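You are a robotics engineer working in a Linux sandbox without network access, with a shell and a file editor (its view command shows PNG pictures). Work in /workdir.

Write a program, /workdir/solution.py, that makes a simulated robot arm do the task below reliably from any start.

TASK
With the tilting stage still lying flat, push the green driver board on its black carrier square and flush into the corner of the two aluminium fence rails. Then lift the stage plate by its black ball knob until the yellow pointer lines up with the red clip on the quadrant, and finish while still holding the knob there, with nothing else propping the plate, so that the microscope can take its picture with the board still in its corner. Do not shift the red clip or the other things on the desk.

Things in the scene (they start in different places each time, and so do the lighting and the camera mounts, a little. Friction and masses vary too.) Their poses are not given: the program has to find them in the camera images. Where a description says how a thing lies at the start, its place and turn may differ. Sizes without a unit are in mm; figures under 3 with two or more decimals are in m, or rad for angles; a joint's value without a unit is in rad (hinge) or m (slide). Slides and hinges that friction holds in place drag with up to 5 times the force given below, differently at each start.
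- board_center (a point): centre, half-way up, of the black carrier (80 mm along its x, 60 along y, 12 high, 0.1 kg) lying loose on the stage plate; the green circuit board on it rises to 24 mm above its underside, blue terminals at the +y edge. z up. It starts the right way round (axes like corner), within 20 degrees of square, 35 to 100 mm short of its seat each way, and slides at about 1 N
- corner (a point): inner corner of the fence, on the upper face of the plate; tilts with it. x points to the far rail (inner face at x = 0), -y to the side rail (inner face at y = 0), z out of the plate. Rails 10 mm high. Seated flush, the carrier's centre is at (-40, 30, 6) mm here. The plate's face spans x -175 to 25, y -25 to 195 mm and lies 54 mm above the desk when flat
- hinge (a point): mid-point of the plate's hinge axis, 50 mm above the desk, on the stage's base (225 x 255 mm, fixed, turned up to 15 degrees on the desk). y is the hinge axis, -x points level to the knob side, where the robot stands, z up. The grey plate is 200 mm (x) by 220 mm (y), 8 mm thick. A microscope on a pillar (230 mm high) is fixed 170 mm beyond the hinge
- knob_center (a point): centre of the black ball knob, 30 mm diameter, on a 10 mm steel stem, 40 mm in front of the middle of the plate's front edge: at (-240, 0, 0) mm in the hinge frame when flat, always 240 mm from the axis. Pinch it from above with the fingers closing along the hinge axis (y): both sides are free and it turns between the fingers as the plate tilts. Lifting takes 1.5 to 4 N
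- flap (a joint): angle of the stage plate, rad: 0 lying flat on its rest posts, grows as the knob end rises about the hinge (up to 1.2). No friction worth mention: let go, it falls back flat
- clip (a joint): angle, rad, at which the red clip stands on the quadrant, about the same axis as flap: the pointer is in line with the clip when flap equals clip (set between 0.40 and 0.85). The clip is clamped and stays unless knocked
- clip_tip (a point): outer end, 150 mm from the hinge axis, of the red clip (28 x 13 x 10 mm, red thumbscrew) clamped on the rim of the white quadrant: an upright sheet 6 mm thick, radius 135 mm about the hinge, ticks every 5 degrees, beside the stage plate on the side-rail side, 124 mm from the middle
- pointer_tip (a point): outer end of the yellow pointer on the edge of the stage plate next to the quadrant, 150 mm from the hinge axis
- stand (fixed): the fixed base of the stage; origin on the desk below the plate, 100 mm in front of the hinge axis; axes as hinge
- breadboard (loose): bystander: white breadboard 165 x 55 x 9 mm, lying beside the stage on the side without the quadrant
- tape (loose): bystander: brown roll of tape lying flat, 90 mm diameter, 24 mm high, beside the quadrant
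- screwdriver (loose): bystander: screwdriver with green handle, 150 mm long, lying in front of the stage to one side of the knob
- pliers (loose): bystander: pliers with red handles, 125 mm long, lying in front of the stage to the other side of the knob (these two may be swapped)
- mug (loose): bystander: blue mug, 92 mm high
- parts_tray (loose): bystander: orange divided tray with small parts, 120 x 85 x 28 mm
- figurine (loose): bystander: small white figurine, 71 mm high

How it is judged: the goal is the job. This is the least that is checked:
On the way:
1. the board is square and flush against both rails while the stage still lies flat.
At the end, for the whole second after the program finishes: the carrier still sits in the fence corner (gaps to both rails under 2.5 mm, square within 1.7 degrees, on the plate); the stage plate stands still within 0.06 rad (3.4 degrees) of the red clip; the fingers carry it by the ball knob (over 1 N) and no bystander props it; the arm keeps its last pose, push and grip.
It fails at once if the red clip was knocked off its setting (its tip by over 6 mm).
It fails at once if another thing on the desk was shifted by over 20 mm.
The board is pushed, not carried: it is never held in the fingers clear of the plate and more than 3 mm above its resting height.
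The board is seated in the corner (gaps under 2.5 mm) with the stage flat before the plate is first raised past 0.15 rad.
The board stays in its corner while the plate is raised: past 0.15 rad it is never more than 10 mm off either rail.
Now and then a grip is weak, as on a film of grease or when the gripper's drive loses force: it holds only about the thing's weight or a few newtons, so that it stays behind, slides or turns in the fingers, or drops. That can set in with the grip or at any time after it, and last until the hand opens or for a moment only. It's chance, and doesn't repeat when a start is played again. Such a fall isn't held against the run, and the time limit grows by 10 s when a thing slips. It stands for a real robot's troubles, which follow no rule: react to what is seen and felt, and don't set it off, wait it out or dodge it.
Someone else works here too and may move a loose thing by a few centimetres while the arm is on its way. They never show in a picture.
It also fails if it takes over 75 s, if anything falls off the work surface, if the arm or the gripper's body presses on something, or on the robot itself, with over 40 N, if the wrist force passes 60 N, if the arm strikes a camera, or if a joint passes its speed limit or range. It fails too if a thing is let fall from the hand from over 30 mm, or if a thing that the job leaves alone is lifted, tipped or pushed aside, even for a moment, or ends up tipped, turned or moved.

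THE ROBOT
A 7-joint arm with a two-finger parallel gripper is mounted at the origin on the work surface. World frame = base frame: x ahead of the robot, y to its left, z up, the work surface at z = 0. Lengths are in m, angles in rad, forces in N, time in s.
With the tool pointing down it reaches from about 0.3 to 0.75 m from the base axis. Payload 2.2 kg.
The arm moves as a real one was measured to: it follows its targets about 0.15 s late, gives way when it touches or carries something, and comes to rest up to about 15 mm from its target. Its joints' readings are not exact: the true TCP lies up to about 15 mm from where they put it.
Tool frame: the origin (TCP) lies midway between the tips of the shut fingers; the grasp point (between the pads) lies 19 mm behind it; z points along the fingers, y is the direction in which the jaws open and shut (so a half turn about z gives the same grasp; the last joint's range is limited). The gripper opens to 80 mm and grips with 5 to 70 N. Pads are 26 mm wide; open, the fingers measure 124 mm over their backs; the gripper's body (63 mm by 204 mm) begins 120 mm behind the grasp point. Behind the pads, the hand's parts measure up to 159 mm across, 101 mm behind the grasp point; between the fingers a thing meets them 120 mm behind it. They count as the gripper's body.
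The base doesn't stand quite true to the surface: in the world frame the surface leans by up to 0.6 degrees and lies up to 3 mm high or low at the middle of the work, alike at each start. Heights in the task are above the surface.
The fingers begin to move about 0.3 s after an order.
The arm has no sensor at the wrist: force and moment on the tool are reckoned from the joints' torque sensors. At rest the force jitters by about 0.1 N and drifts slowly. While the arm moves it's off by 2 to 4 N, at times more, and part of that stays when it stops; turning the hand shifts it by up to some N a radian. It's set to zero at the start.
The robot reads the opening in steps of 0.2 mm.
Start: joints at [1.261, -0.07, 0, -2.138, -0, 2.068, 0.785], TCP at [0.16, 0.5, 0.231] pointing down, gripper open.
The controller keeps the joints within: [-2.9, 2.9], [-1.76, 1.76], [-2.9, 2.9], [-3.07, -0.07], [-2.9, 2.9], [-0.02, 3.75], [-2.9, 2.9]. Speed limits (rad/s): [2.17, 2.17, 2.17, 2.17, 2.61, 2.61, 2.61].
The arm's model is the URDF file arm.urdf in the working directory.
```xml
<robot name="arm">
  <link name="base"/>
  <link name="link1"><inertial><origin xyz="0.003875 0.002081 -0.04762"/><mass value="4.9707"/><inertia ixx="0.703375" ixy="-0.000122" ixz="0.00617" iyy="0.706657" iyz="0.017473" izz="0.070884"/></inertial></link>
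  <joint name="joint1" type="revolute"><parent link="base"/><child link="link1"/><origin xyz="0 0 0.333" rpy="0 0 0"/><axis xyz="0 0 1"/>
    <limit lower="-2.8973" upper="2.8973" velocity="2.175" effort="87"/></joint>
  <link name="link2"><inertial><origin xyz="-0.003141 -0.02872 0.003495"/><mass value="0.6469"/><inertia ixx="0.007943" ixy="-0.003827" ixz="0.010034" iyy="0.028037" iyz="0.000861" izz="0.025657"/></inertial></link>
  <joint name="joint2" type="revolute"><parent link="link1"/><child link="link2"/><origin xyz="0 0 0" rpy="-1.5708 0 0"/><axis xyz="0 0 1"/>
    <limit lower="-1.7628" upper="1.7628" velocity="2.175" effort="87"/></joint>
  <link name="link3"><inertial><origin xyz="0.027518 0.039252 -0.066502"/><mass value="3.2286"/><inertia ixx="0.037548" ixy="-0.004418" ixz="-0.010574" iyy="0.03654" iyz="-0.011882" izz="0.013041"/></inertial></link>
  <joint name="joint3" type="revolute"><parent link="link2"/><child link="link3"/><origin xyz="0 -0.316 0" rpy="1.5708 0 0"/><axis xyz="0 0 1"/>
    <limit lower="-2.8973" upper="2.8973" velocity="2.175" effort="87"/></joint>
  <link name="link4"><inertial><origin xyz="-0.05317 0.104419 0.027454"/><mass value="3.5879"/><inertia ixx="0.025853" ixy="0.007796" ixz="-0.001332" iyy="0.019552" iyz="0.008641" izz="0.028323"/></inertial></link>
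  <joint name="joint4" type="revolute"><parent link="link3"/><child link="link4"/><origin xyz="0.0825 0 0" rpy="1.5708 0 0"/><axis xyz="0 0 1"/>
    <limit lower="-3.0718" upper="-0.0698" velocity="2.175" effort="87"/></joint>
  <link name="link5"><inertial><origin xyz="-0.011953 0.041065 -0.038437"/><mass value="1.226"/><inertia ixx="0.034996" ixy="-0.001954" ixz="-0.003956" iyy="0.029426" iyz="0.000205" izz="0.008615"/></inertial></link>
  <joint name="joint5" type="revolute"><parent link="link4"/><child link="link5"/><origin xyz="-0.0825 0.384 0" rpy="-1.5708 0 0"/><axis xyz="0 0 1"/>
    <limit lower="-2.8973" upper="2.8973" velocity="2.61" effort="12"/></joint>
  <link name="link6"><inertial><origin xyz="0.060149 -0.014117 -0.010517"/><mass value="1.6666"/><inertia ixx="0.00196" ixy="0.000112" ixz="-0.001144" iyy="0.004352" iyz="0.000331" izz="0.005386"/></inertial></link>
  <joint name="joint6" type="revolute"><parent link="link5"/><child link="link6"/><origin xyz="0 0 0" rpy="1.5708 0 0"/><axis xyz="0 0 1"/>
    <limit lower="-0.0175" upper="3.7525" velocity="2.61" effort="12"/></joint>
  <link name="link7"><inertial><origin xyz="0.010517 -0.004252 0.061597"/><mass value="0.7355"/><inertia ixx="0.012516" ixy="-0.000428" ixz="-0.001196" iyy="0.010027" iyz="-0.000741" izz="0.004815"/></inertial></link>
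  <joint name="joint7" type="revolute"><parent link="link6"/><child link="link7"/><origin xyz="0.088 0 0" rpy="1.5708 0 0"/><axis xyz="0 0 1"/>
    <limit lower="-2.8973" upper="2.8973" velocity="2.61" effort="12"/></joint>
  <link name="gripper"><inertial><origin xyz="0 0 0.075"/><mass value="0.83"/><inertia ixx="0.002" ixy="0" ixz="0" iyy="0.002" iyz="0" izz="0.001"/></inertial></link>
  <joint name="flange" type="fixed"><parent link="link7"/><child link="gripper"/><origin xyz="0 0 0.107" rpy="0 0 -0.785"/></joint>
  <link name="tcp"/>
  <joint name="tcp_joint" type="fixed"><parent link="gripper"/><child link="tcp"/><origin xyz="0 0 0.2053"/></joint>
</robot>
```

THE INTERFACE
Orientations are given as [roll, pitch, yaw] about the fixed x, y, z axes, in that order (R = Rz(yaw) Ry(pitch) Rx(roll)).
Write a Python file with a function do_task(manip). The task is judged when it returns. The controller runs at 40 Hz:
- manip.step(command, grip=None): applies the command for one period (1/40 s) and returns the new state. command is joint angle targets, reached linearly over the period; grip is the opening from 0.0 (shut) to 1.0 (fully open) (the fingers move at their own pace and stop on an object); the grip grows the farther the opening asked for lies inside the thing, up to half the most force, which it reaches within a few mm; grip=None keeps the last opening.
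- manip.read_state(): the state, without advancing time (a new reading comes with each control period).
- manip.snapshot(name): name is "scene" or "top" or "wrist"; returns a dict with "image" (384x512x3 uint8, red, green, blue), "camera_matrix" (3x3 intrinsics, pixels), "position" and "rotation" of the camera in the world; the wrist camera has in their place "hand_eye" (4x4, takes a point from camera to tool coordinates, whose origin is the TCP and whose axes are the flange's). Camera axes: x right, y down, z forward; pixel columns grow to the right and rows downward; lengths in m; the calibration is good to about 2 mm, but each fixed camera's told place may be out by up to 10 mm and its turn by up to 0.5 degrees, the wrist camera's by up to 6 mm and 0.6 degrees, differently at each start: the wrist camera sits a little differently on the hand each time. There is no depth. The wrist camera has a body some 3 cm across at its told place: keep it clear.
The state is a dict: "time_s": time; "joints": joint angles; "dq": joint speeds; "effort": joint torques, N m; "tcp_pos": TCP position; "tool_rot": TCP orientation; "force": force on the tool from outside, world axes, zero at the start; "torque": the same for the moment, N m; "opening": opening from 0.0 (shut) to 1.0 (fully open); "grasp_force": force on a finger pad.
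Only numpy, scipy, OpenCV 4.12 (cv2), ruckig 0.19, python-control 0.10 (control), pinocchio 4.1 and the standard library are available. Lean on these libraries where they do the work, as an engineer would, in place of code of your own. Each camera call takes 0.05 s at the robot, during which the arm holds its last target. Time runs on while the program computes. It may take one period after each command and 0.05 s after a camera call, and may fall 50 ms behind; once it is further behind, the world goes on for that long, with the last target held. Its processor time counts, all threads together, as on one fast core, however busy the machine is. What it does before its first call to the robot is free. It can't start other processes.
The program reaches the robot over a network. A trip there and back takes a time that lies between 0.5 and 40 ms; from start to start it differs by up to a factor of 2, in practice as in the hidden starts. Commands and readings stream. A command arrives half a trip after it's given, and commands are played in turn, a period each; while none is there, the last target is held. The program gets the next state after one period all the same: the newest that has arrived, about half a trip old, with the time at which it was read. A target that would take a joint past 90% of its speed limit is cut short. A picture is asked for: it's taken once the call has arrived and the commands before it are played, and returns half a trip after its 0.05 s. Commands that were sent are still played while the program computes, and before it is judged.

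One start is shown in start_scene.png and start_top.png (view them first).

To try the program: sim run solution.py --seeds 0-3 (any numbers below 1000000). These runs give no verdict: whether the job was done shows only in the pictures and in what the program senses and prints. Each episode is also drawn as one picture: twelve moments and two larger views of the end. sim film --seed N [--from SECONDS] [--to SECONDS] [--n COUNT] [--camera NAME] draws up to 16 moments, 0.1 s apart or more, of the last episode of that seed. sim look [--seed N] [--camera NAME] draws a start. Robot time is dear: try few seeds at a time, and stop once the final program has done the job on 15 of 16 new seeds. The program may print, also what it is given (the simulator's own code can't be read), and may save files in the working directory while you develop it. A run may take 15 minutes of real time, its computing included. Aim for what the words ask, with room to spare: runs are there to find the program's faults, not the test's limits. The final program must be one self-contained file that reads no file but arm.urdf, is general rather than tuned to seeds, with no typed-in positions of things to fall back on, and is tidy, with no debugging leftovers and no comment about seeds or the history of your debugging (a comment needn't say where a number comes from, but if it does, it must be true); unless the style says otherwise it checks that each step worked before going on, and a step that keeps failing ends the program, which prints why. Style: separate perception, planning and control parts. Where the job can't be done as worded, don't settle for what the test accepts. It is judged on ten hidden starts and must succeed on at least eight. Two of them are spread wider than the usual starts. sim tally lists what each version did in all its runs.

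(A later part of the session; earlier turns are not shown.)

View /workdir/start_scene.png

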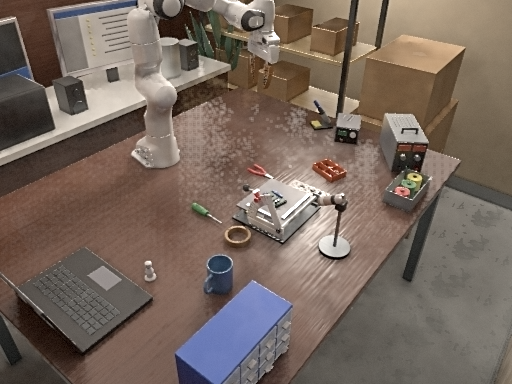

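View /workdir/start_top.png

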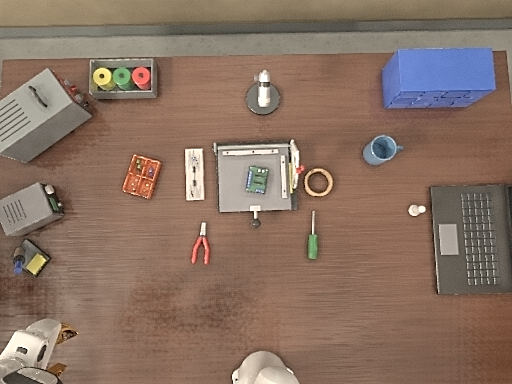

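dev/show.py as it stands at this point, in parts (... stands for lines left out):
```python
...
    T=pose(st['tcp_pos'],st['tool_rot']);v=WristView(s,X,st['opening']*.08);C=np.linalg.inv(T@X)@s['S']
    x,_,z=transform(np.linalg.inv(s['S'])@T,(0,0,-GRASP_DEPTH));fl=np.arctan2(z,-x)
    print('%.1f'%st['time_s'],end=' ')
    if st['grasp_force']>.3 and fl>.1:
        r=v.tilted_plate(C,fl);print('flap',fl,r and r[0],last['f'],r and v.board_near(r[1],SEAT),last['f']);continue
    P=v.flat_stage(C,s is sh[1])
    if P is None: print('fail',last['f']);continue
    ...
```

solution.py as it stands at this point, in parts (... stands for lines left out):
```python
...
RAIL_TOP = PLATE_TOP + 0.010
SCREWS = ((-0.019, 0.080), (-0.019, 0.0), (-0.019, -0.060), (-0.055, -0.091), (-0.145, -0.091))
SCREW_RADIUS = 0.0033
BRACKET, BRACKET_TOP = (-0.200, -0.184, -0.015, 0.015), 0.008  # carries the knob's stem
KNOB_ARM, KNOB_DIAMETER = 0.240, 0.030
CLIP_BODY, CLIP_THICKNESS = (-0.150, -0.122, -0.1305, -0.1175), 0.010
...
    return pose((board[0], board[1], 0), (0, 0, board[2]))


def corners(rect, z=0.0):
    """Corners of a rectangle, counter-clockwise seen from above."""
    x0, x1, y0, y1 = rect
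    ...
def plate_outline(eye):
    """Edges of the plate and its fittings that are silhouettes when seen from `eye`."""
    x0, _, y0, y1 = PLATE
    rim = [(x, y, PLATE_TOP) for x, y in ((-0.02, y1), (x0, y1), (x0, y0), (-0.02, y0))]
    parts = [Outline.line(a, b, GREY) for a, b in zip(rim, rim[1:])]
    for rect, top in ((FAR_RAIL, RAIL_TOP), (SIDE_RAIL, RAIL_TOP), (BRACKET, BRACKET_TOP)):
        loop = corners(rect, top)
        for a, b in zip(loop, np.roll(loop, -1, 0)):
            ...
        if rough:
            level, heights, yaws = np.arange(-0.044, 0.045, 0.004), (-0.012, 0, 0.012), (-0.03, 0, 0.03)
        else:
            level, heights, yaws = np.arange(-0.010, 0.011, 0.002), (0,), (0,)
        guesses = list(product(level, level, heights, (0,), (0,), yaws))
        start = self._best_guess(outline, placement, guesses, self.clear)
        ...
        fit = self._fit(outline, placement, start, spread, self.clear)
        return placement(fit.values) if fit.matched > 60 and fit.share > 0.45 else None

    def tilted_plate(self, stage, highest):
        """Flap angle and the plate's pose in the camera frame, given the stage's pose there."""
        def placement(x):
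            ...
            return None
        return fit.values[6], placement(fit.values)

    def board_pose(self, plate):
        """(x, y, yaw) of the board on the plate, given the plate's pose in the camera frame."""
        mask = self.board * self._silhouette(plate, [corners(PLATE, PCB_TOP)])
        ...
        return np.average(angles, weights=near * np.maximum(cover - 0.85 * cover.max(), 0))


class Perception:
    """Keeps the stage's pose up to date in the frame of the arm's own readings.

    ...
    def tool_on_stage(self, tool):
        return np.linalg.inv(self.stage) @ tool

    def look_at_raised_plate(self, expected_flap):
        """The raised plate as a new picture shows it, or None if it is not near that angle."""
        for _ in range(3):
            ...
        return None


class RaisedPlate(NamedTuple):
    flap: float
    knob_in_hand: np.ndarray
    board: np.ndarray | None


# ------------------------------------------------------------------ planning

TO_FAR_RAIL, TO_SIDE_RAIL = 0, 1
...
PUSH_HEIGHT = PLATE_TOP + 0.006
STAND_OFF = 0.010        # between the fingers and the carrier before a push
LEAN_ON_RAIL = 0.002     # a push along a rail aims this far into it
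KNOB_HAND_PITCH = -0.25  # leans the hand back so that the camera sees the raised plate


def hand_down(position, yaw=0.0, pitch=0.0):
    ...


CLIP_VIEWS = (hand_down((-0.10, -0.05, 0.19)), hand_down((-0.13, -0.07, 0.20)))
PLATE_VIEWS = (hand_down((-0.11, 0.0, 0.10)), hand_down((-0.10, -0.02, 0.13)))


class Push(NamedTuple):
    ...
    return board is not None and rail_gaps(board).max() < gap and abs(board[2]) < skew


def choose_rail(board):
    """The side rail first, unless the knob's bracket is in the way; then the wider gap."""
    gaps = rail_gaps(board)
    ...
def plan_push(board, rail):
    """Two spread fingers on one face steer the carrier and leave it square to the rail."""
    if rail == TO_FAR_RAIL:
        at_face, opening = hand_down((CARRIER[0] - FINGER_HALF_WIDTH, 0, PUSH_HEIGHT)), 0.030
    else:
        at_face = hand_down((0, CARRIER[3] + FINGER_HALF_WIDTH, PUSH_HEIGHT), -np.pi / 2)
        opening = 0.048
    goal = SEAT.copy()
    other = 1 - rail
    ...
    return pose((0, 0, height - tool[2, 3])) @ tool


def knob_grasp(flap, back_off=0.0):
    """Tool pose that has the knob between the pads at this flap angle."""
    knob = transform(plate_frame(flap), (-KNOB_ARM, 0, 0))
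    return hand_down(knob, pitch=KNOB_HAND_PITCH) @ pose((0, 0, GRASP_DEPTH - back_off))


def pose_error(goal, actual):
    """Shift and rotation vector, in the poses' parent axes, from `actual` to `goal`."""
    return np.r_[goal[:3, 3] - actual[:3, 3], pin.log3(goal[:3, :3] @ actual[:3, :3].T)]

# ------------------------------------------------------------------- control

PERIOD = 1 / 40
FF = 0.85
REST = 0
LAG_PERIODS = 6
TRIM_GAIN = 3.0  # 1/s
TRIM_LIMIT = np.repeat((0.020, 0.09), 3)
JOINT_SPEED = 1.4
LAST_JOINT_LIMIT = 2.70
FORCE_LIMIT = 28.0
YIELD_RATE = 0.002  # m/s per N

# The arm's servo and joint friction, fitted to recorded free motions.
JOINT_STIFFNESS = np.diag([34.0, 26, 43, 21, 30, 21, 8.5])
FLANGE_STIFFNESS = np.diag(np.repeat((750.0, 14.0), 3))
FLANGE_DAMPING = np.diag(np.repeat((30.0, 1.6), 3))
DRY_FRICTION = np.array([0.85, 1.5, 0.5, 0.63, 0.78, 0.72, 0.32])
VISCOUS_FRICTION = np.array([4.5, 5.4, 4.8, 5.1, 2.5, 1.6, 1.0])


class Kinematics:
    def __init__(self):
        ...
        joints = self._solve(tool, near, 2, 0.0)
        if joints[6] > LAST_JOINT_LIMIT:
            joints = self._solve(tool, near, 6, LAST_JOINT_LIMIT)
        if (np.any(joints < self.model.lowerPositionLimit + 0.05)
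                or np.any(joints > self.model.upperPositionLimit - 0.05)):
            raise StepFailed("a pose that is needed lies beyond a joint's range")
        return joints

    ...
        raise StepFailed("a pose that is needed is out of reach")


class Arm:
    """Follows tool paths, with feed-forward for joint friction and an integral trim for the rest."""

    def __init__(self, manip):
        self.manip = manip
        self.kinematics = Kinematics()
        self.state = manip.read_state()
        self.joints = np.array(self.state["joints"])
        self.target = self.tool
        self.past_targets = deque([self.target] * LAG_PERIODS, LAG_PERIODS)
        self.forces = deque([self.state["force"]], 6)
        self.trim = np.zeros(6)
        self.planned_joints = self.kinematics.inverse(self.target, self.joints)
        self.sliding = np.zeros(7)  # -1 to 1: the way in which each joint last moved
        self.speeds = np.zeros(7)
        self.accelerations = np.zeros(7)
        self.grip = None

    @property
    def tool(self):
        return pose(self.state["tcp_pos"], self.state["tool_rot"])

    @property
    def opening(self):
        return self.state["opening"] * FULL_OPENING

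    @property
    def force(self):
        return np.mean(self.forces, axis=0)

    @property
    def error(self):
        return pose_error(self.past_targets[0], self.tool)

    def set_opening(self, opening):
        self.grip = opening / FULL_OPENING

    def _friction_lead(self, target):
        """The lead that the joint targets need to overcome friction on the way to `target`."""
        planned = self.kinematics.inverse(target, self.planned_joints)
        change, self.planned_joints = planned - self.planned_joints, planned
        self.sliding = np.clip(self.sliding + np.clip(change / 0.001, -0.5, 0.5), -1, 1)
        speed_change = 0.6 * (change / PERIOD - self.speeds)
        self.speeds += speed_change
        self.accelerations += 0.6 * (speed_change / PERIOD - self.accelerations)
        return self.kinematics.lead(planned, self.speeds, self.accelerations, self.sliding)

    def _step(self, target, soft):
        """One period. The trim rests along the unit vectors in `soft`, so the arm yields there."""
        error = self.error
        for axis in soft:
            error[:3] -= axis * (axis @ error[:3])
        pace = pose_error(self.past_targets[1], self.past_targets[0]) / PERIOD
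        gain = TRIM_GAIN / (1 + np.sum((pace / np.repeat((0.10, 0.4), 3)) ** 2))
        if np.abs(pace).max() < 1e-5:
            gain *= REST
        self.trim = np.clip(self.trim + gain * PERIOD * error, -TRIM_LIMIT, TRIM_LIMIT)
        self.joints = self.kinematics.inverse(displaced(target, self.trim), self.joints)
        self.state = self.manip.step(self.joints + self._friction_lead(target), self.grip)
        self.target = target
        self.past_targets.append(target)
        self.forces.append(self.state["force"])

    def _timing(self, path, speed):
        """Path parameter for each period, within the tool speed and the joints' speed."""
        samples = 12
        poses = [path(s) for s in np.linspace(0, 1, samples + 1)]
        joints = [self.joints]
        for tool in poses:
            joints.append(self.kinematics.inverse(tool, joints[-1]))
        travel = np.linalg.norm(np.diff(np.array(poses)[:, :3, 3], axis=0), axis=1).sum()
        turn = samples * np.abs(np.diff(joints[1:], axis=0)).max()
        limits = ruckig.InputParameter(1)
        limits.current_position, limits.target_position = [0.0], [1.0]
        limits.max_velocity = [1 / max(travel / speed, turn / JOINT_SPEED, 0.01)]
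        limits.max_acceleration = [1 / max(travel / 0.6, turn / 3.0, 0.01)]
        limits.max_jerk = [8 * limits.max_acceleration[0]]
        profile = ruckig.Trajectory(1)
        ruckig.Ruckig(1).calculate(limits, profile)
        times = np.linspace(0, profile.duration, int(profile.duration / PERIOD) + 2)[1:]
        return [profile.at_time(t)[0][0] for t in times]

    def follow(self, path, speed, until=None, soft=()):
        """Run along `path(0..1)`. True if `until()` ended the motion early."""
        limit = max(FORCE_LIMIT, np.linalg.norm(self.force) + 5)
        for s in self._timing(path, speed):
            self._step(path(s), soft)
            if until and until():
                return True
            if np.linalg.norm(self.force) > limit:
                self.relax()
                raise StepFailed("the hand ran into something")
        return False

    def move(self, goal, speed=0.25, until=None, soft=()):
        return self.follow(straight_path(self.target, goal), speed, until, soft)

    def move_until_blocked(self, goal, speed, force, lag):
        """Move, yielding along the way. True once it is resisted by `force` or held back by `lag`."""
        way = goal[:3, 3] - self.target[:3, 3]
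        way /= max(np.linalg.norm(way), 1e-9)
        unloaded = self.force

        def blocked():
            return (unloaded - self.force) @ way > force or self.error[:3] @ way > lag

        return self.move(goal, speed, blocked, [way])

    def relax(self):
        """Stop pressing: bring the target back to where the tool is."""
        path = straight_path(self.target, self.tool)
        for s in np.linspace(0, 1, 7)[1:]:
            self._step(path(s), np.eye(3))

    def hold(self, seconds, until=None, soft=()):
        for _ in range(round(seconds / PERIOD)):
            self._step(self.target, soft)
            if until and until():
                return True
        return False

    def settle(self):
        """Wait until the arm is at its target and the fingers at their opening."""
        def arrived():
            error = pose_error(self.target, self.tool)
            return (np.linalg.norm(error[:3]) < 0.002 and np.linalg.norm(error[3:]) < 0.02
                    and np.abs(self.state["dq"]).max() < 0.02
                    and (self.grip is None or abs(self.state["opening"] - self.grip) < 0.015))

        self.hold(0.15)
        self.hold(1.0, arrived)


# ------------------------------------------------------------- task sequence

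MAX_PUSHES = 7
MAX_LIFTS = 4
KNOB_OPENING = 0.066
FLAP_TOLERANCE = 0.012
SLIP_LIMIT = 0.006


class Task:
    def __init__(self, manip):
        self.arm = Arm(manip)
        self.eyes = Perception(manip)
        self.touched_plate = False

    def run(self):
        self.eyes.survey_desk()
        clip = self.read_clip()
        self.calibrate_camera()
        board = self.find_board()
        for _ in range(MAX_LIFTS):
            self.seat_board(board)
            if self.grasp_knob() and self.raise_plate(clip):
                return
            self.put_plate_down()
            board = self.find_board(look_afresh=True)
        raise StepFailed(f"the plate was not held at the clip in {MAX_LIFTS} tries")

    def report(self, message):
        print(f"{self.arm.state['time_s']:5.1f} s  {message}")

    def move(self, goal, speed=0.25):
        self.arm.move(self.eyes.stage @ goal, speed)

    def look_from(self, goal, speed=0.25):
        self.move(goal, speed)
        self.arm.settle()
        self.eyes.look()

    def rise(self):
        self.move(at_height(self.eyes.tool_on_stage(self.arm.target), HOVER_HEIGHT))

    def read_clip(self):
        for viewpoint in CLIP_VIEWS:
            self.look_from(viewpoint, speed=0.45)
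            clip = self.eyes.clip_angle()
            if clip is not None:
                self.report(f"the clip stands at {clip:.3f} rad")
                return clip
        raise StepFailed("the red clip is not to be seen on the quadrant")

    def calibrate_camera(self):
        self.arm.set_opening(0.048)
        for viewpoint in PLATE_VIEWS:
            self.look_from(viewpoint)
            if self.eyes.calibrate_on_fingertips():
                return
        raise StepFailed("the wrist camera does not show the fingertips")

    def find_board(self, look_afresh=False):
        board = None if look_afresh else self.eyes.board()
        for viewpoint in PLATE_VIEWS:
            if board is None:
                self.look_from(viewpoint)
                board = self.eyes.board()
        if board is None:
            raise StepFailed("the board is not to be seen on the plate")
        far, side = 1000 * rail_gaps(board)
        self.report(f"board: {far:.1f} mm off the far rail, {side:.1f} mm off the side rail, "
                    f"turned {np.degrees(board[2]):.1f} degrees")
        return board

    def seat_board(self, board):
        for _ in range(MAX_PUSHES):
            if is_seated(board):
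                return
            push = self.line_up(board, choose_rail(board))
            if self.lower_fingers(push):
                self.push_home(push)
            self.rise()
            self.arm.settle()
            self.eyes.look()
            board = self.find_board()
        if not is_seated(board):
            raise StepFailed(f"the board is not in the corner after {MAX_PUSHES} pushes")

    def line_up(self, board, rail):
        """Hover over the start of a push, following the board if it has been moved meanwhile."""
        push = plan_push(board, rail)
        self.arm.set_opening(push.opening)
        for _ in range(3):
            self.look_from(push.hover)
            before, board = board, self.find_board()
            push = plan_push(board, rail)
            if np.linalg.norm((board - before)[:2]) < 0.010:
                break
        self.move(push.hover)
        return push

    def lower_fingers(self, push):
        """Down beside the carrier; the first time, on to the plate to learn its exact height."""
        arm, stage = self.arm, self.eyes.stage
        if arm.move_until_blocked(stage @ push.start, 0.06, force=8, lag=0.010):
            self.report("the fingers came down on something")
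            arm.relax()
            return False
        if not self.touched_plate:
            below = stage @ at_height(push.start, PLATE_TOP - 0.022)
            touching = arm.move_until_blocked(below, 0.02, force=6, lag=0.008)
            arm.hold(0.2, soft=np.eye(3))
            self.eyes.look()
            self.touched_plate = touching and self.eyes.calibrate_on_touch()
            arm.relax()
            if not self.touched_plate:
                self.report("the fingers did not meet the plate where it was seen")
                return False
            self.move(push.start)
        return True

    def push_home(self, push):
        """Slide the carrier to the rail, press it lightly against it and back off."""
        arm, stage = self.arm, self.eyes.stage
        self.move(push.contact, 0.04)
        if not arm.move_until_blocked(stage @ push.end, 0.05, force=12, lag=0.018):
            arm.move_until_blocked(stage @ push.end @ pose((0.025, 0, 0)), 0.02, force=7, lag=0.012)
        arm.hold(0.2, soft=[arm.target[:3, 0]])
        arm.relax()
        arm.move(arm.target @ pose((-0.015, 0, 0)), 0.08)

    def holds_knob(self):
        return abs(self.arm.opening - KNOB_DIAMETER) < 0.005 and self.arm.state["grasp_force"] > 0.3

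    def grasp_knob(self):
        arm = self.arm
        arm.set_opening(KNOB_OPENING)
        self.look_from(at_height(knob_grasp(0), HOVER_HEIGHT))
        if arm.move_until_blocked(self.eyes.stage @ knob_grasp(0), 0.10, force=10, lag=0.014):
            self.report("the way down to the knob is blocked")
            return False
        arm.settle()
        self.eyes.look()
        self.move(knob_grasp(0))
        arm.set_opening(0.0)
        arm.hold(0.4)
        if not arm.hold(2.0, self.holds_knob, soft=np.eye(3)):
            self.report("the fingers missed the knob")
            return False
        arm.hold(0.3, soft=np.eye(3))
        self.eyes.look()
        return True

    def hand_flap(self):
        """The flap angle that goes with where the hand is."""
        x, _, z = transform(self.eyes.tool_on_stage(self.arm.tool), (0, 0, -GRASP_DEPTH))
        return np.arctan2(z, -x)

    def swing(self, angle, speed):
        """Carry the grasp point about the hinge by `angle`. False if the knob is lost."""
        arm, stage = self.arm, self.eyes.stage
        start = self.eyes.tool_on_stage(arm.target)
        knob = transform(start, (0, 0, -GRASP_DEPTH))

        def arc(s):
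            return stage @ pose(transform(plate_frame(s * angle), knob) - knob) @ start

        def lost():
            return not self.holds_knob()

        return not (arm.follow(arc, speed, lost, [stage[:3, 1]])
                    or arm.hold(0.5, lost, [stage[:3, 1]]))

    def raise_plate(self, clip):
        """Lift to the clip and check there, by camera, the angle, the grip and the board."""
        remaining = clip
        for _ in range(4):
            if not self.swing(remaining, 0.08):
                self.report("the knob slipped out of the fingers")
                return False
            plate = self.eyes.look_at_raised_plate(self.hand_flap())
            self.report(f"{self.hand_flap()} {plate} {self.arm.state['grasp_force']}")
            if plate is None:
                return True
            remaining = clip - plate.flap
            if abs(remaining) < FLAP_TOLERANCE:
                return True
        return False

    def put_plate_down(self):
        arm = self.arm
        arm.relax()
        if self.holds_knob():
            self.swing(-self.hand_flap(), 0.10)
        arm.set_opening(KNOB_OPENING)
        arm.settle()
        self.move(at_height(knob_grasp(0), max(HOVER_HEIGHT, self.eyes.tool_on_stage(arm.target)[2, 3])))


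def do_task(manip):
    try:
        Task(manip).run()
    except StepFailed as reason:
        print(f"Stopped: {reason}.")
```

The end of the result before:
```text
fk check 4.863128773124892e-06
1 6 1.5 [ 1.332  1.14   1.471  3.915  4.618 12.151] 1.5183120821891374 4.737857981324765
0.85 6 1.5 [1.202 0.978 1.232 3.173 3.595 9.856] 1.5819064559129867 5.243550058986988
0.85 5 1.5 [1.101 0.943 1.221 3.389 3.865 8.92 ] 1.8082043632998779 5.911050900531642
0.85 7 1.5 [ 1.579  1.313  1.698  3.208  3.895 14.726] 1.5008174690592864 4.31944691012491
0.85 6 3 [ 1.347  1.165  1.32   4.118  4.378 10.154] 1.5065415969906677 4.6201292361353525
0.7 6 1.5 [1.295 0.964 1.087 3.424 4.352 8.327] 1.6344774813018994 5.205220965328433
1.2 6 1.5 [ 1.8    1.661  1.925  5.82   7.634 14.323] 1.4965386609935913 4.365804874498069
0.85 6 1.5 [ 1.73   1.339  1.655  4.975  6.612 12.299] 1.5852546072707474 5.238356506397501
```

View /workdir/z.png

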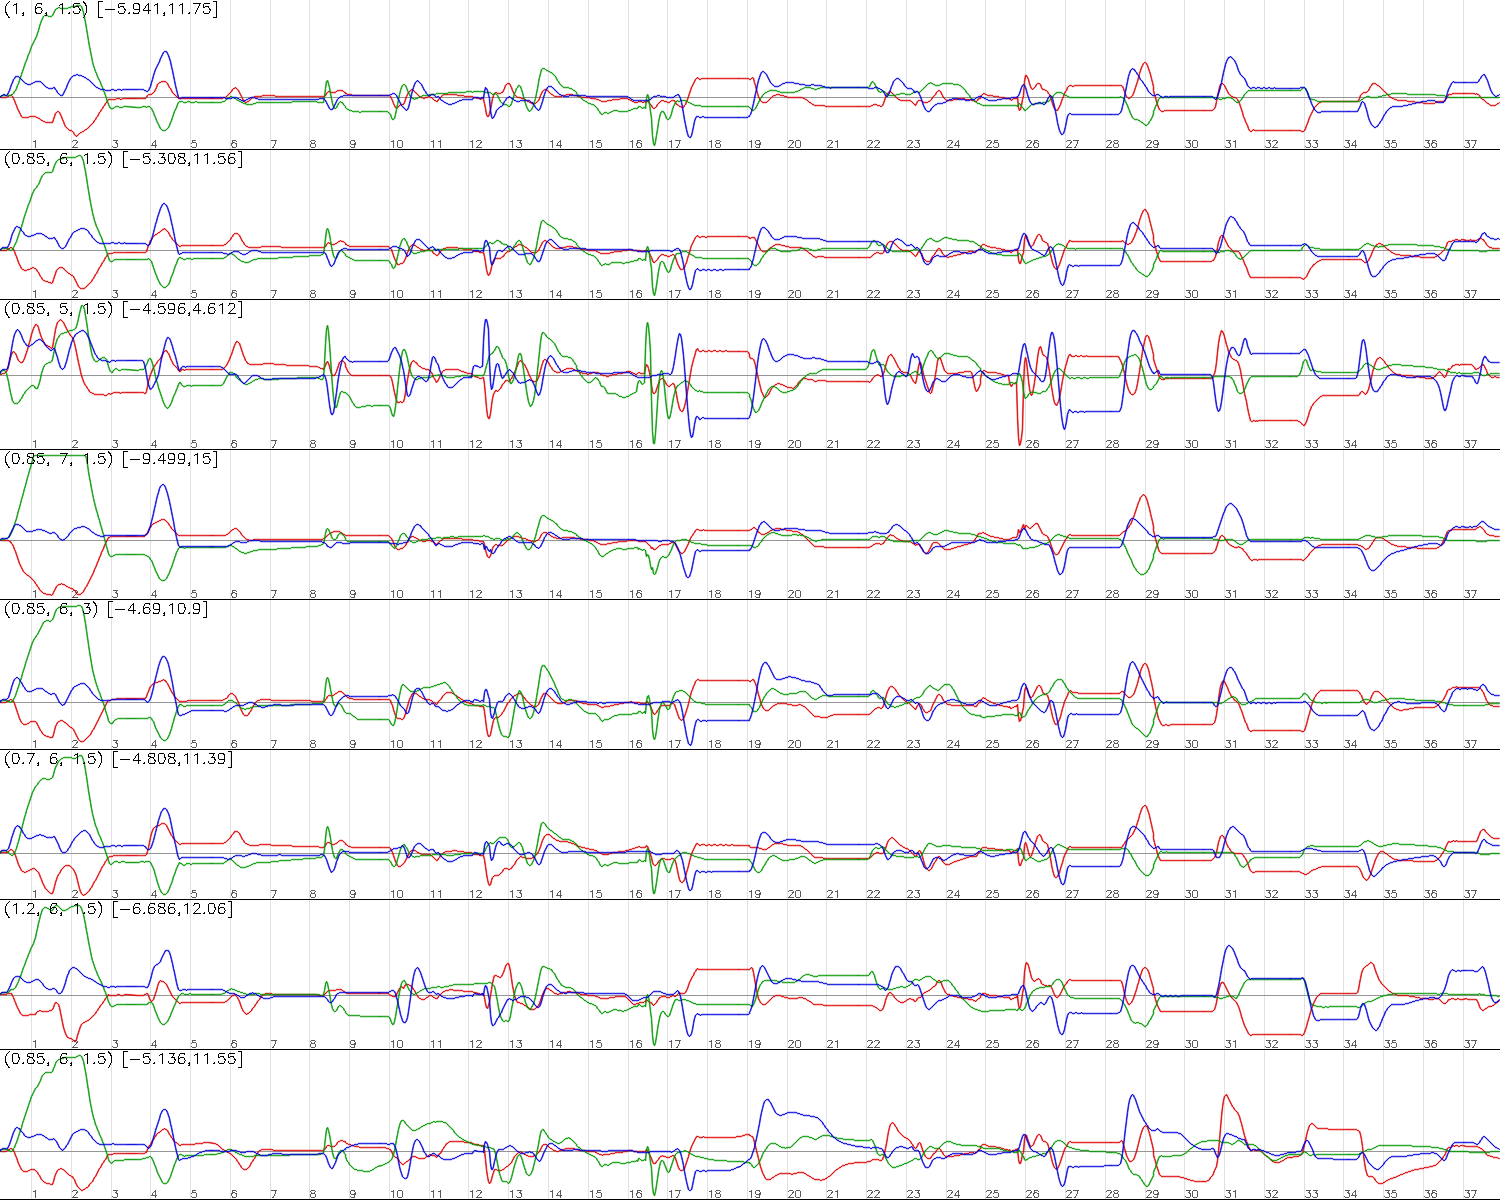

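```bash
cd /workdir; grep -c "FF \*" solution.py; python3 - <<'E'
s=open('solution.py').read()
def rep(a,b):
    global s
    assert s.count(a)==1,a
    s=s.replace(a,b)
def between(a,b,new):
    global s
    i=s.index(a);j=s.index(b,i) if b else len(s);s=s[:i]+new+s[j:]
rep('(-0.200, -0.184, -0.015, 0.015), 0.008','(-0.200, -0.185, -0.015, 0.015), 0.007')
between('    rim = [(x, y, PLATE_TOP)','    for rect, top in','''    front = PLATE_TOP if eye[0] > x0 else -PLATE_TOP
    parts = [Outline.line((-0.02, y1, PLATE_TOP), (x0, y1, PLATE_TOP), GREY),
             Outline.line((x0, y1, front), (x0, y0, front), GREY),
             Outline.line((x0, y0, PLATE_TOP), (-0.02, y0, PLATE_TOP), GREY)]
''')
rep('np.arange(-0.010, 0.011, 0.002)','np.arange(-0.016, 0.017, 0.002)')
between('    def tilted_plate','    def board_pose','''    def tilted_plate(self, stage, expected_flap):
        """Flap angle and the plate's pose in the camera frame, given the stage's pose there."""
        def placement(x):
            return stage @ pose(x[:3], x[3:6]) @ plate_frame(x[6])

        expected = np.r_[np.zeros(6), expected_flap]
        outline = plate_outline(np.linalg.inv(placement(expected))[:3, 3])
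        # Tilted, the rails mirror the room and need not be brighter than the plate.
        outline = Outline(*(field[outline.cues != BRIGHT] for field in outline))
        level = np.arange(-0.006, 0.007, 0.002)
        flaps = expected_flap + np.arange(-0.08, 0.05, 0.01)
        guesses = list(product(level, level, (0,), (0,), (0,), (0,), flaps))
        start = self._best_guess(outline, placement, guesses, self.clear)
        spread = np.array([0.003, 0.005, 0.003, 0.015, 0.002, 0.015, 1.0])
        fit = self._fit(outline, placement, start, spread, self.clear, expected)
        if fit.matched < 60 or fit.share < 0.55:
            return None
        return fit.values[6], placement(fit.values)

''')
between('    def look_at_raised_plate','class RaisedPlate','''    def hand_flap(self, tool):
        """The flap angle at which the knob would be between the pads."""
        x, _, z = grasp_point(self.tool_on_stage(tool))
        return np.arctan2(z, -x)

    def look_at_raised_plate(self):
        """The plate held by its knob as a new picture shows it, or None."""
        for _ in range(3):
            self._take_picture()
            # The pads centre the knob, so any sideways offset is an error of the arm's readings.
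            self.stage = self.stage @ pose((0, grasp_point(self.tool_on_stage(self.tool))[1], 0))
            seen = self.view.tilted_plate(self._stage_in_camera(), self.hand_flap(self.tool))
            if seen is not None:
                flap, plate = seen
                knob = transform(self.hand_eye @ plate, (-KNOB_ARM, 0, 0))
                return RaisedPlate(flap, knob - grasp_point(np.eye(4)),
                                   self.view.board_near(plate, SEAT))
        return None


''')
between('class RaisedPlate','# ------------------------------------------------------------------ planning','')
rep('class Perception:','''class RaisedPlate(NamedTuple):
    flap: float
    knob_offset: np.ndarray  # from the grasp point, in the tool frame
    board: np.ndarray | None


class Perception:''')
rep('def corners(','''def grasp_point(tool):
    return transform(tool, (0, 0, -GRASP_DEPTH))


def unit(vector):
    return vector / max(np.linalg.norm(vector), 1e-9)


def corners(''')
rep('''KNOB_HAND_PITCH = -0.25  # leans the hand back so that the camera sees the raised plate
''','''LOOK_AHEAD = -0.25       # hand pitch at which the camera sees the board from the knob
NARROW_OPENING, WIDE_OPENING, KNOB_OPENING = 0.030, 0.048, 0.066
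''')
rep('''hand_down((-0.10, -0.02, 0.13)))
''','''hand_down((-0.15, -0.02, 0.16)))
KNOB_VIEW = hand_down((-0.22, 0.0, 0.07), pitch=LOOK_AHEAD)
''')
rep('hand_down((-0.11, 0.0, 0.10))','hand_down((-0.13, -0.02, 0.10))')
rep('''        at_face, opening = hand_down((CARRIER[0] - FINGER_HALF_WIDTH, 0, PUSH_HEIGHT)), 0.030
''','''        at_face = hand_down((CARRIER[0] - FINGER_HALF_WIDTH, 0, PUSH_HEIGHT))
        opening = NARROW_OPENING
''')
rep('opening = 0.048','opening = WIDE_OPENING')
rep('def choose_rail','''def plan_touch(board):
    """Tool pose with the fingertips on a bare part of the plate, near its middle if possible."""
    footprint = np.array(list(product((-FINGER_HALF_WIDTH, 0, FINGER_HALF_WIDTH),
                                      (-NARROW_OPENING / 2, 0, NARROW_OPENING / 2), (0,))))
    to_board = np.linalg.inv(board_frame(board))

    def merit(spot):
        x, y, _ = np.abs(transform(to_board, footprint + spot)).T
        clearance = np.maximum(x - CARRIER[1], y - CARRIER[3]).min()
        return min(clearance, 0.022), -np.hypot(spot[0] + 0.12, spot[1] + 0.03)

    spots = product(np.linspace(-0.16, -0.11, 6), np.linspace(-0.055, 0.085, 15), (PLATE_TOP,))
    return hand_down(max(spots, key=merit))


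def choose_rail''')
between('def knob_grasp','def pose_error','''def knob_grasp():
    return hand_down((-KNOB_ARM, 0, -GRASP_DEPTH))


def hinge_arc(start, angle, pitch):
    """Tool path that carries the grasp point about the hinge while the hand pitches."""
    def path(s):
        held = pose(transform(plate_frame(s * angle), grasp_point(start)), (0, s * pitch, 0))
        held[:3, :3] = held[:3, :3] @ start[:3, :3]
        return held @ pose((0, 0, GRASP_DEPTH))

    return path


''')
between('PERIOD = 1 / 40','# The arm\'s servo','''PERIOD = 1 / 40
LAG_PERIODS = 5
TRIM_GAIN = 2.0  # 1/s
TRIM_LIMIT = np.repeat((0.015, 0.06), 3)
JOINT_SPEED, COMMAND_SPEED = 1.3, 1.7
LAST_JOINT_LIMIT = 2.70
FORCE_LIMIT = 28.0
FORCE_NOISE = 2.0
YIELD_RATE = 0.003  # m/s per N
ALL_AXES, NO_AXES = np.eye(3), np.zeros((3, 3))

''')
rep('''2.5, 1.6, 1.0])
''','''2.5, 1.6, 1.0])
FRICTION_SHARE = 0.8  # of the dry friction that is fed forward
''')
rep('FF * DRY','FRICTION_SHARE * DRY')
rep('''    def lead(''','''    def within_range(self, joints):
        return np.clip(joints, self.model.lowerPositionLimit + 0.04,
                       self.model.upperPositionLimit - 0.04)

    def lead(''')
between('        if (np.any(joints <','            raise StepFailed("a pose that is needed lies','        if np.any(joints != self.within_range(joints)):\n')
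between('class Arm:',None,'''class Arm:
    """Follows tool paths, with feed-forward for the servo's lag and an integral trim for the rest."""

    def __init__(self, manip):
        self.manip = manip
        self.kinematics = Kinematics()
        self.state = manip.read_state()
        self.command = np.array(self.state["joints"])
        self.target = self.tool
        self.past_targets = deque([self.target] * (LAG_PERIODS + 1), LAG_PERIODS + 1)
        self.forces = deque([self.state["force"]], 6)
        self.trim = np.zeros(6)
        self.joints = self.kinematics.inverse(self.target, self.command)
        self.speeds = np.zeros(7)
        self.accelerations = np.zeros(7)
        self.sliding = np.zeros(7)  # -1 to 1: the way in which each joint last moved
        self.grip = 1.0

    @property
    def tool(self):
        return pose(self.state["tcp_pos"], self.state["tool_rot"])

    @property
    def opening(self):
        return self.state["opening"] * FULL_OPENING

    @property
    def force(self):
        return np.mean(self.forces, axis=0)

    @property
    def error(self):
        return pose_error(self.past_targets[0], self.tool)

    def set_opening(self, opening):
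        self.grip = opening / FULL_OPENING

    def _feed_forward(self, target):
        joints = self.kinematics.inverse(target, self.joints)
        change, self.joints = joints - self.joints, joints
        self.sliding = np.clip(self.sliding + np.clip(change / 0.001, -0.5, 0.5), -1, 1)
        speed_change = 0.6 * (change / PERIOD - self.speeds)
        self.speeds += speed_change
        self.accelerations += 0.6 * (speed_change / PERIOD - self.accelerations)
        return self.kinematics.lead(joints, self.speeds, self.accelerations.clip(-4, 4), self.sliding)

    def _update_trim(self, axes):
        """Learns in slow motion only: at rest the joints stick, and at speed the lag dominates."""
        pace = pose_error(self.past_targets[1], self.past_targets[0]) / PERIOD
        if np.abs(pace).max() > 1e-5:
            error = self.error
            error[:3] = axes @ error[:3]
            gain = TRIM_GAIN / (1 + np.sum((pace / np.repeat((0.10, 0.4), 3)) ** 2))
            self.trim = np.clip(self.trim + gain * PERIOD * error, -TRIM_LIMIT, TRIM_LIMIT)

    def _step(self, target, axes):
        """One period. `axes` projects on the directions to trim; the others stay springy."""
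        self._update_trim(axes)
        lead = self._feed_forward(target)
        wanted = self.kinematics.inverse(displaced(target, self.trim), self.joints) + lead
        change = self.kinematics.within_range(wanted) - self.command
        self.command = self.command + change / max(1, np.abs(change).max() / (COMMAND_SPEED * PERIOD))
        self.state = self.manip.step(self.command, self.grip)
        self.target = target
        self.past_targets.append(target)
        self.forces.append(self.state["force"])

    def _check_force(self):
        if np.linalg.norm(self.force) > FORCE_LIMIT:
            self.relax()
            raise StepFailed("the hand ran into something")

    def _timing(self, path, speed):
        """Path parameter for each period, within the tool speed and the joints' speed."""
        samples = 12
        poses = [path(s) for s in np.linspace(0, 1, samples + 1)]
        joints = [self.joints]
        for tool in poses:
            joints.append(self.kinematics.inverse(tool, joints[-1]))
        travel = np.linalg.norm(np.diff(np.array(poses)[:, :3, 3], axis=0), axis=1).sum()
        turn = samples * np.abs(np.diff(joints[1:], axis=0)).max()
        limits = ruckig.InputParameter(1)
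        limits.current_position, limits.target_position = [0.0], [1.0]
        limits.max_velocity = [1 / max(travel / speed, turn / JOINT_SPEED, 0.01)]
        limits.max_acceleration = [1 / max(travel / 0.6, turn / 3.0, 0.002)]
        limits.max_jerk = [8 * limits.max_acceleration[0]]
        profile = ruckig.Trajectory(1)
        ruckig.Ruckig(1).calculate(limits, profile)
        times = np.linspace(0, profile.duration, int(profile.duration / PERIOD) + 2)[1:]
        return [profile.at_time(t)[0][0] for t in times]

    def move(self, goal, speed, until=None, axes=ALL_AXES):
        """Straight to `goal`. True if `until()` ended the motion early."""
        path = straight_path(self.target, goal)
        for s in self._timing(path, speed):
            self._step(path(s), axes)
            if until and until():
                return True
            self._check_force()
        return False

    def move_until_blocked(self, goal, speed, force, lag):
        """Move gently. True once the hand is resisted by `force` or held back by `lag`."""
        way = unit(goal[:3, 3] - self.target[:3, 3])
        unloaded = self.force

        def blocked():
            return (unloaded - self.force) @ way > force or self.error[:3] @ way > lag

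        return self.move(goal, speed, blocked, ALL_AXES - np.outer(way, way))

    def follow_guided(self, path, speed, until):
        """Follow a path that a mechanism dictates, giving in to the forces across it.

        True if `until()` ended the motion early.
        """
        give = np.zeros(3)
        for s in self._timing(path, speed):
            way = unit((path(s + 0.01) - path(s))[:3, 3])
            along = np.outer(way, way)
            across = self.force - along @ self.force
            give += YIELD_RATE * PERIOD * unit(across) * max(np.linalg.norm(across) - FORCE_NOISE, 0)
            self._step(pose(give) @ path(s), along)
            if until():
                return True
            self._check_force()
        return False

    def relax(self):
        """Stop pressing: bring the target back to where the tool is."""
        path = straight_path(self.target, self.tool)
        for s in np.linspace(0, 1, 9)[1:]:
            self._step(path(s), NO_AXES)

    def hold(self, seconds, until=None):
        """Keep the target. True if `until()` ended the wait early."""
        for _ in range(round(seconds / PERIOD)):
            self._step(self.target, NO_AXES)
            if until and until():
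                return True
        return False

    def settle(self):
        """Wait until the arm is at rest and the fingers are at their opening."""
        self.hold(0.2)
        self.hold(1.0, lambda: np.abs(self.state["dq"]).max() < 0.015
                  and abs(self.state["opening"] - self.grip) < 0.015)


# ------------------------------------------------------------- task sequence

MAX_PUSHES = 7
MAX_LIFTS = 4
FIRM_GRIP = 12.0
FLAP_TOLERANCE = 0.012
SLIP_LIMIT = 0.009  # of the knob from the middle of the pads


class Task:
    """The steps of the job. Goals are in the stage frame."""

    def __init__(self, manip):
        self.arm = Arm(manip)
        self.eyes = Perception(manip)

    def run(self):
        self.eyes.survey_desk()
        clip = self.read_clip()
        self.calibrate_camera()
        for _ in range(MAX_LIFTS):
            self.seat_board()
            self.approach_knob()
            if self.grasp_knob() and self.raise_plate(clip):
                return
            self.put_plate_down()
        raise StepFailed(f"the plate was not held at the clip in {MAX_LIFTS} tries")

    def report(self, message):
        print(f"{self.arm.state['time_s']:5.1f} s  {message}")

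    def move(self, goal, speed=0.25):
        self.arm.move(self.eyes.stage @ goal, speed)

    def feel_towards(self, goal, speed, force, lag):
        return self.arm.move_until_blocked(self.eyes.stage @ goal, speed, force, lag)

    def look_from(self, goal, speed=0.25):
        self.move(goal, speed)
        self.arm.settle()
        self.eyes.look()

    def overhead(self):
        """The present target, raised clear of everything on the plate."""
        here = self.eyes.tool_on_stage(self.arm.target)
        return at_height(here, max(here[2, 3], HOVER_HEIGHT))

    # Looking around

    def read_clip(self):
        for viewpoint in CLIP_VIEWS:
            self.look_from(viewpoint, speed=0.45)
            clip = self.eyes.clip_angle()
            if clip is not None:
                self.report(f"the clip stands at {clip:.3f} rad")
                return clip
        raise StepFailed("the red clip is not to be seen on the quadrant")

    def find_board(self):
        """The board in the latest picture, or else from a better viewpoint."""
        board = self.eyes.board()
        for viewpoint in PLATE_VIEWS:
            if board is None:
                self.look_from(viewpoint)
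                board = self.eyes.board()
        if board is None:
            raise StepFailed("the board is not to be seen on the plate")
        return board

    def calibrate_camera(self):
        """Touch the plate and take a picture: it fixes the fingertips' place before the camera."""
        for _ in range(3):
            spot = plan_touch(self.find_board())
            self.arm.set_opening(NARROW_OPENING)
            self.look_from(at_height(spot, HOVER_HEIGHT))
            touching = (
                self.feel_towards(at_height(spot, PLATE_TOP + 0.010), 0.06, force=8, lag=0.012)
                or self.feel_towards(at_height(spot, PLATE_TOP - 0.025), 0.025, force=6, lag=0.009))
            self.arm.hold(0.2)
            self.eyes.look()
            done = touching and self.eyes.calibrate_on_fingertips() and self.eyes.calibrate_on_touch()
            self.move(self.overhead())
            self.look_from(PLATE_VIEWS[0])
            if done:
                return
            self.report("the fingertips were not seen to rest on the plate")
        raise StepFailed("the wrist camera could not be calibrated on the plate")

    # Seating the board

    def seat_board(self):
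        for pushes in range(MAX_PUSHES + 1):
            board = self.find_board()
            self.report(describe_board(board))
            if is_seated(board):
                return
            if pushes == MAX_PUSHES:
                raise StepFailed(f"the board is not in the corner after {MAX_PUSHES} pushes")
            self.push_board(self.line_up(board))
            self.look_from(self.overhead())

    def line_up(self, board):
        """Hover over the start of a push, following the board if it is moved meanwhile."""
        for _ in range(4):
            rail = choose_rail(board)
            push = plan_push(board, rail)
            self.arm.set_opening(push.opening)
            self.look_from(push.hover)
            before, board = board, self.find_board()
            if np.linalg.norm((board - before)[:2]) < 0.005:
                return plan_push(board, rail)
            self.report("the board has been moved")
        raise StepFailed("the board does not stay in one place")

    def push_board(self, push):
        """Come down beside the carrier, slide it to the rail, press it lightly and back off."""
        arm = self.arm
        self.move(push.hover)
        if self.feel_towards(push.start, 0.06, force=8, lag=0.012):
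            self.report("the fingers came down on something")
            return
        self.move(push.contact, 0.04)
        if not self.feel_towards(push.end @ pose((-0.003, 0, 0)), 0.05, force=12, lag=0.018):
            self.feel_towards(push.end @ pose((0.020, 0, 0)), 0.02, force=6, lag=0.011)
        arm.hold(0.2)
        arm.relax()
        arm.move(arm.target @ pose((-0.012, 0, 0)), 0.08)

    # Raising the plate

    def approach_knob(self):
        """Hover over the knob, and go back to the board if it has left the corner meanwhile."""
        self.arm.set_opening(KNOB_OPENING)
        self.look_from(KNOB_VIEW)
        if not is_seated(self.eyes.board_at_seat(), gap=0.002, skew=np.radians(1.5)):
            self.report("taking another look at the board")
            self.look_from(PLATE_VIEWS[0])
            self.seat_board()
            self.arm.set_opening(KNOB_OPENING)
            self.look_from(KNOB_VIEW)

    def grip_is_firm(self):
        return (abs(self.arm.opening - KNOB_DIAMETER) < 0.003
                and self.arm.state["grasp_force"] > FIRM_GRIP)

    def grip_is_lost(self):
        return not self.grip_is_firm()

    def grasp_knob(self):
        self.move(at_height(knob_grasp(), KNOB_DIAMETER))
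        if self.feel_towards(knob_grasp(), 0.10, force=10, lag=0.014):
            self.report("the way down to the knob is blocked")
            return False
        self.arm.set_opening(0.0)
        if not self.arm.hold(1.5, self.grip_is_firm):
            self.report("the fingers have no firm grip on the knob")
            return False
        self.arm.relax()
        return True

    def swing(self, angle, until, pitch=0.0):
        """Carry the knob about the hinge and come to rest. True if `until()` stopped it."""
        stage = self.eyes.stage
        arc = hinge_arc(self.eyes.tool_on_stage(self.arm.target), angle, pitch)
        return (self.arm.follow_guided(lambda s: stage @ arc(s), 0.07, until)
                or self.arm.hold(0.4, until))

    def raise_plate(self, clip):
        """Lift to the clip; done when two pictures in a row show the plate standing there."""
        lost = self.swing(clip, self.grip_is_lost, LOOK_AHEAD)
        last_flap = np.inf
        for _ in range(7):
            if lost:
                self.report("the grip on the knob gave way")
                return False
            plate = self.eyes.look_at_raised_plate()
            if plate is None:
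                self.report("the camera cannot make out the plate; going by the hand's position")
                plate = RaisedPlate(self.eyes.hand_flap(self.arm.tool), np.zeros(3), None)
            if np.linalg.norm(plate.knob_offset) > SLIP_LIMIT:
                self.report("the knob has slid in the fingers")
                return False
            if plate.board is not None and not is_seated(plate.board, 0.004, np.radians(3)):
                self.report("the board has left the corner")
                return False
            if abs(clip - plate.flap) > FLAP_TOLERANCE:
                lost = self.swing(clip - plate.flap, self.grip_is_lost)
            elif abs(plate.flap - last_flap) > FLAP_TOLERANCE / 3:
                lost = self.arm.hold(0.4, self.grip_is_lost)
            else:
                self.report(f"holding the plate at {plate.flap:.3f} rad; "
                            + describe_board(plate.board))
                return True
            last_flap = plate.flap
        self.report("the plate does not come to rest at the clip")
        return False

    def put_plate_down(self):
        """Lower the plate if it is still in the fingers, let go and look at the board again."""
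        arm = self.arm

        def hand_is_empty():
            return arm.opening < 0.004

        flap = self.eyes.hand_flap(arm.target)
        if flap > 0.02 and arm.opening < KNOB_DIAMETER + 0.005:
            fingers = self.eyes.tool_on_stage(arm.target)[:3, 2]
            self.swing(0.01 - flap, hand_is_empty, pitch=np.arcsin(fingers[0]))
        arm.set_opening(KNOB_OPENING)
        arm.settle()
        self.move(self.overhead())
        self.look_from(PLATE_VIEWS[0])


def describe_board(board):
    if board is None:
        return "the board cannot be measured from here"
    far, side = 1000 * rail_gaps(board)
    return (f"the board is {far:.1f} mm off the far rail, {side:.1f} mm off the side rail, "
            f"{np.degrees(board[2]):.1f} degrees off square")


def do_task(manip):
    try:
        Task(manip).run()
    except StepFailed as reason:
        print(f"Stopped: {reason}.")
''')
open('solution.py','w').write(s)
E
sed -i "s/st\['grasp_force'\]>.3 and/st['grasp_force']>12 and/; s/r and v.board_near(r\[1\],SEAT),last\['f'\])/r and describe_board(v.board_near(r[1],SEAT)),last['f'],r and (transform(X@r[1],(-.24,0,0))*1e3,'clip-flap',(v.clip_angle(r[1]@plate_frame(-.6)) or 9)-.6))/" dev/show.py
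sed -i "s/^        r=v.tilted_plate(C,fl)/        C=C@pose((0,_,0));r=v.tilted_plate(C,fl)/" dev/show.py
python3 dev/show.py data/r_695_-135.pkl
```

```text
1
3.4 S [ 690.69 -145.93   51.83] [ -1.12  -0.54 -10.64] tcp [-96.64 -40.8  189.15] (363, 0.89) B [-111.94   28.45  -16.7 ] (110, 0.86) 0.6851552029965409
5.5 S [ 692.18 -140.42   52.75] [ -1.02  -0.56 -10.33] tcp [-116.82   -6.85  100.52] (327, 0.89) B [-111.86   28.66  -16.77] (111, 0.92) 0.6988160364815735
9.8 S [ 692.82 -139.36   54.5 ] [ -0.84  -0.65 -10.3 ] tcp [-91.81  79.35  47.29] (169, 0.9) B [-111.87   28.62  -16.69] (119, 0.93) None
12.2 S [ 692.65 -137.77   53.44] [ -0.67  -0.55 -10.21] tcp [-95.32  77.93   3.98] (134, 0.83) B [-111.88   28.68  -16.7 ] (118, 0.92) None
18.8 S [ 691.21 -139.37   52.36] [ -0.66  -0.51 -10.28] tcp [-110.07    3.46   49.79] (310, 0.93) B [-111.99  -55.14    0.06] (119, 0.93) None
21.8 S [ 690.72 -136.9    51.46] [ -0.83  -0.46 -10.39] tcp [-174.47  -58.92   50.09] (162, 0.78) B [-111.99  -54.96    0.29] (122, 0.95) 0.6850796312536233
28.1 S [ 690.28 -138.08   51.13] [ -0.89  -0.47 -10.21] tcp [-132.25  -56.09   48.76] (235, 0.86) B [-64.89 -55.08   0.09] (116, 0.91) 0.6916917392452908
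30.5 S [ 693.8  -130.03   55.55] [ -1.27  -0.89 -10.11] tcp [-236.15   -7.8    47.41] (197, 0.9) B None (0, 0.0) None
32.7 S [ 693.04 -126.21   55.9 ] [-1.26 -0.88 -9.91] tcp [-231.71   -4.36  -19.97] (113, 0.8) B None (113, 0.8) None
34.1 S [ 693.47 -126.02   55.13] [-0.86 -0.82 -9.96] tcp [-235.22   -0.75  -16.74] (122, 0.9) B None (122, 0.9) None
37.0 flap 0.6910195792407378 0.6803287561502394 (200, 0.79) the board cannot be measured from here (61, 0.48) (array([  0.08,  -0.06, -17.39]), 'clip-flap', np.float64(0.020156573295481928))
38.0 flap 0.6729501995238527 0.6623801027997451 (205, 0.81) the board is 2.9 mm off the far rail, 1.5 mm off the side rail, 0.8 degrees off square (65, 0.51) (array([ -0.01,  -0.33, -17.05]), 'clip-flap', np.float64(0.03411056212951735))
```

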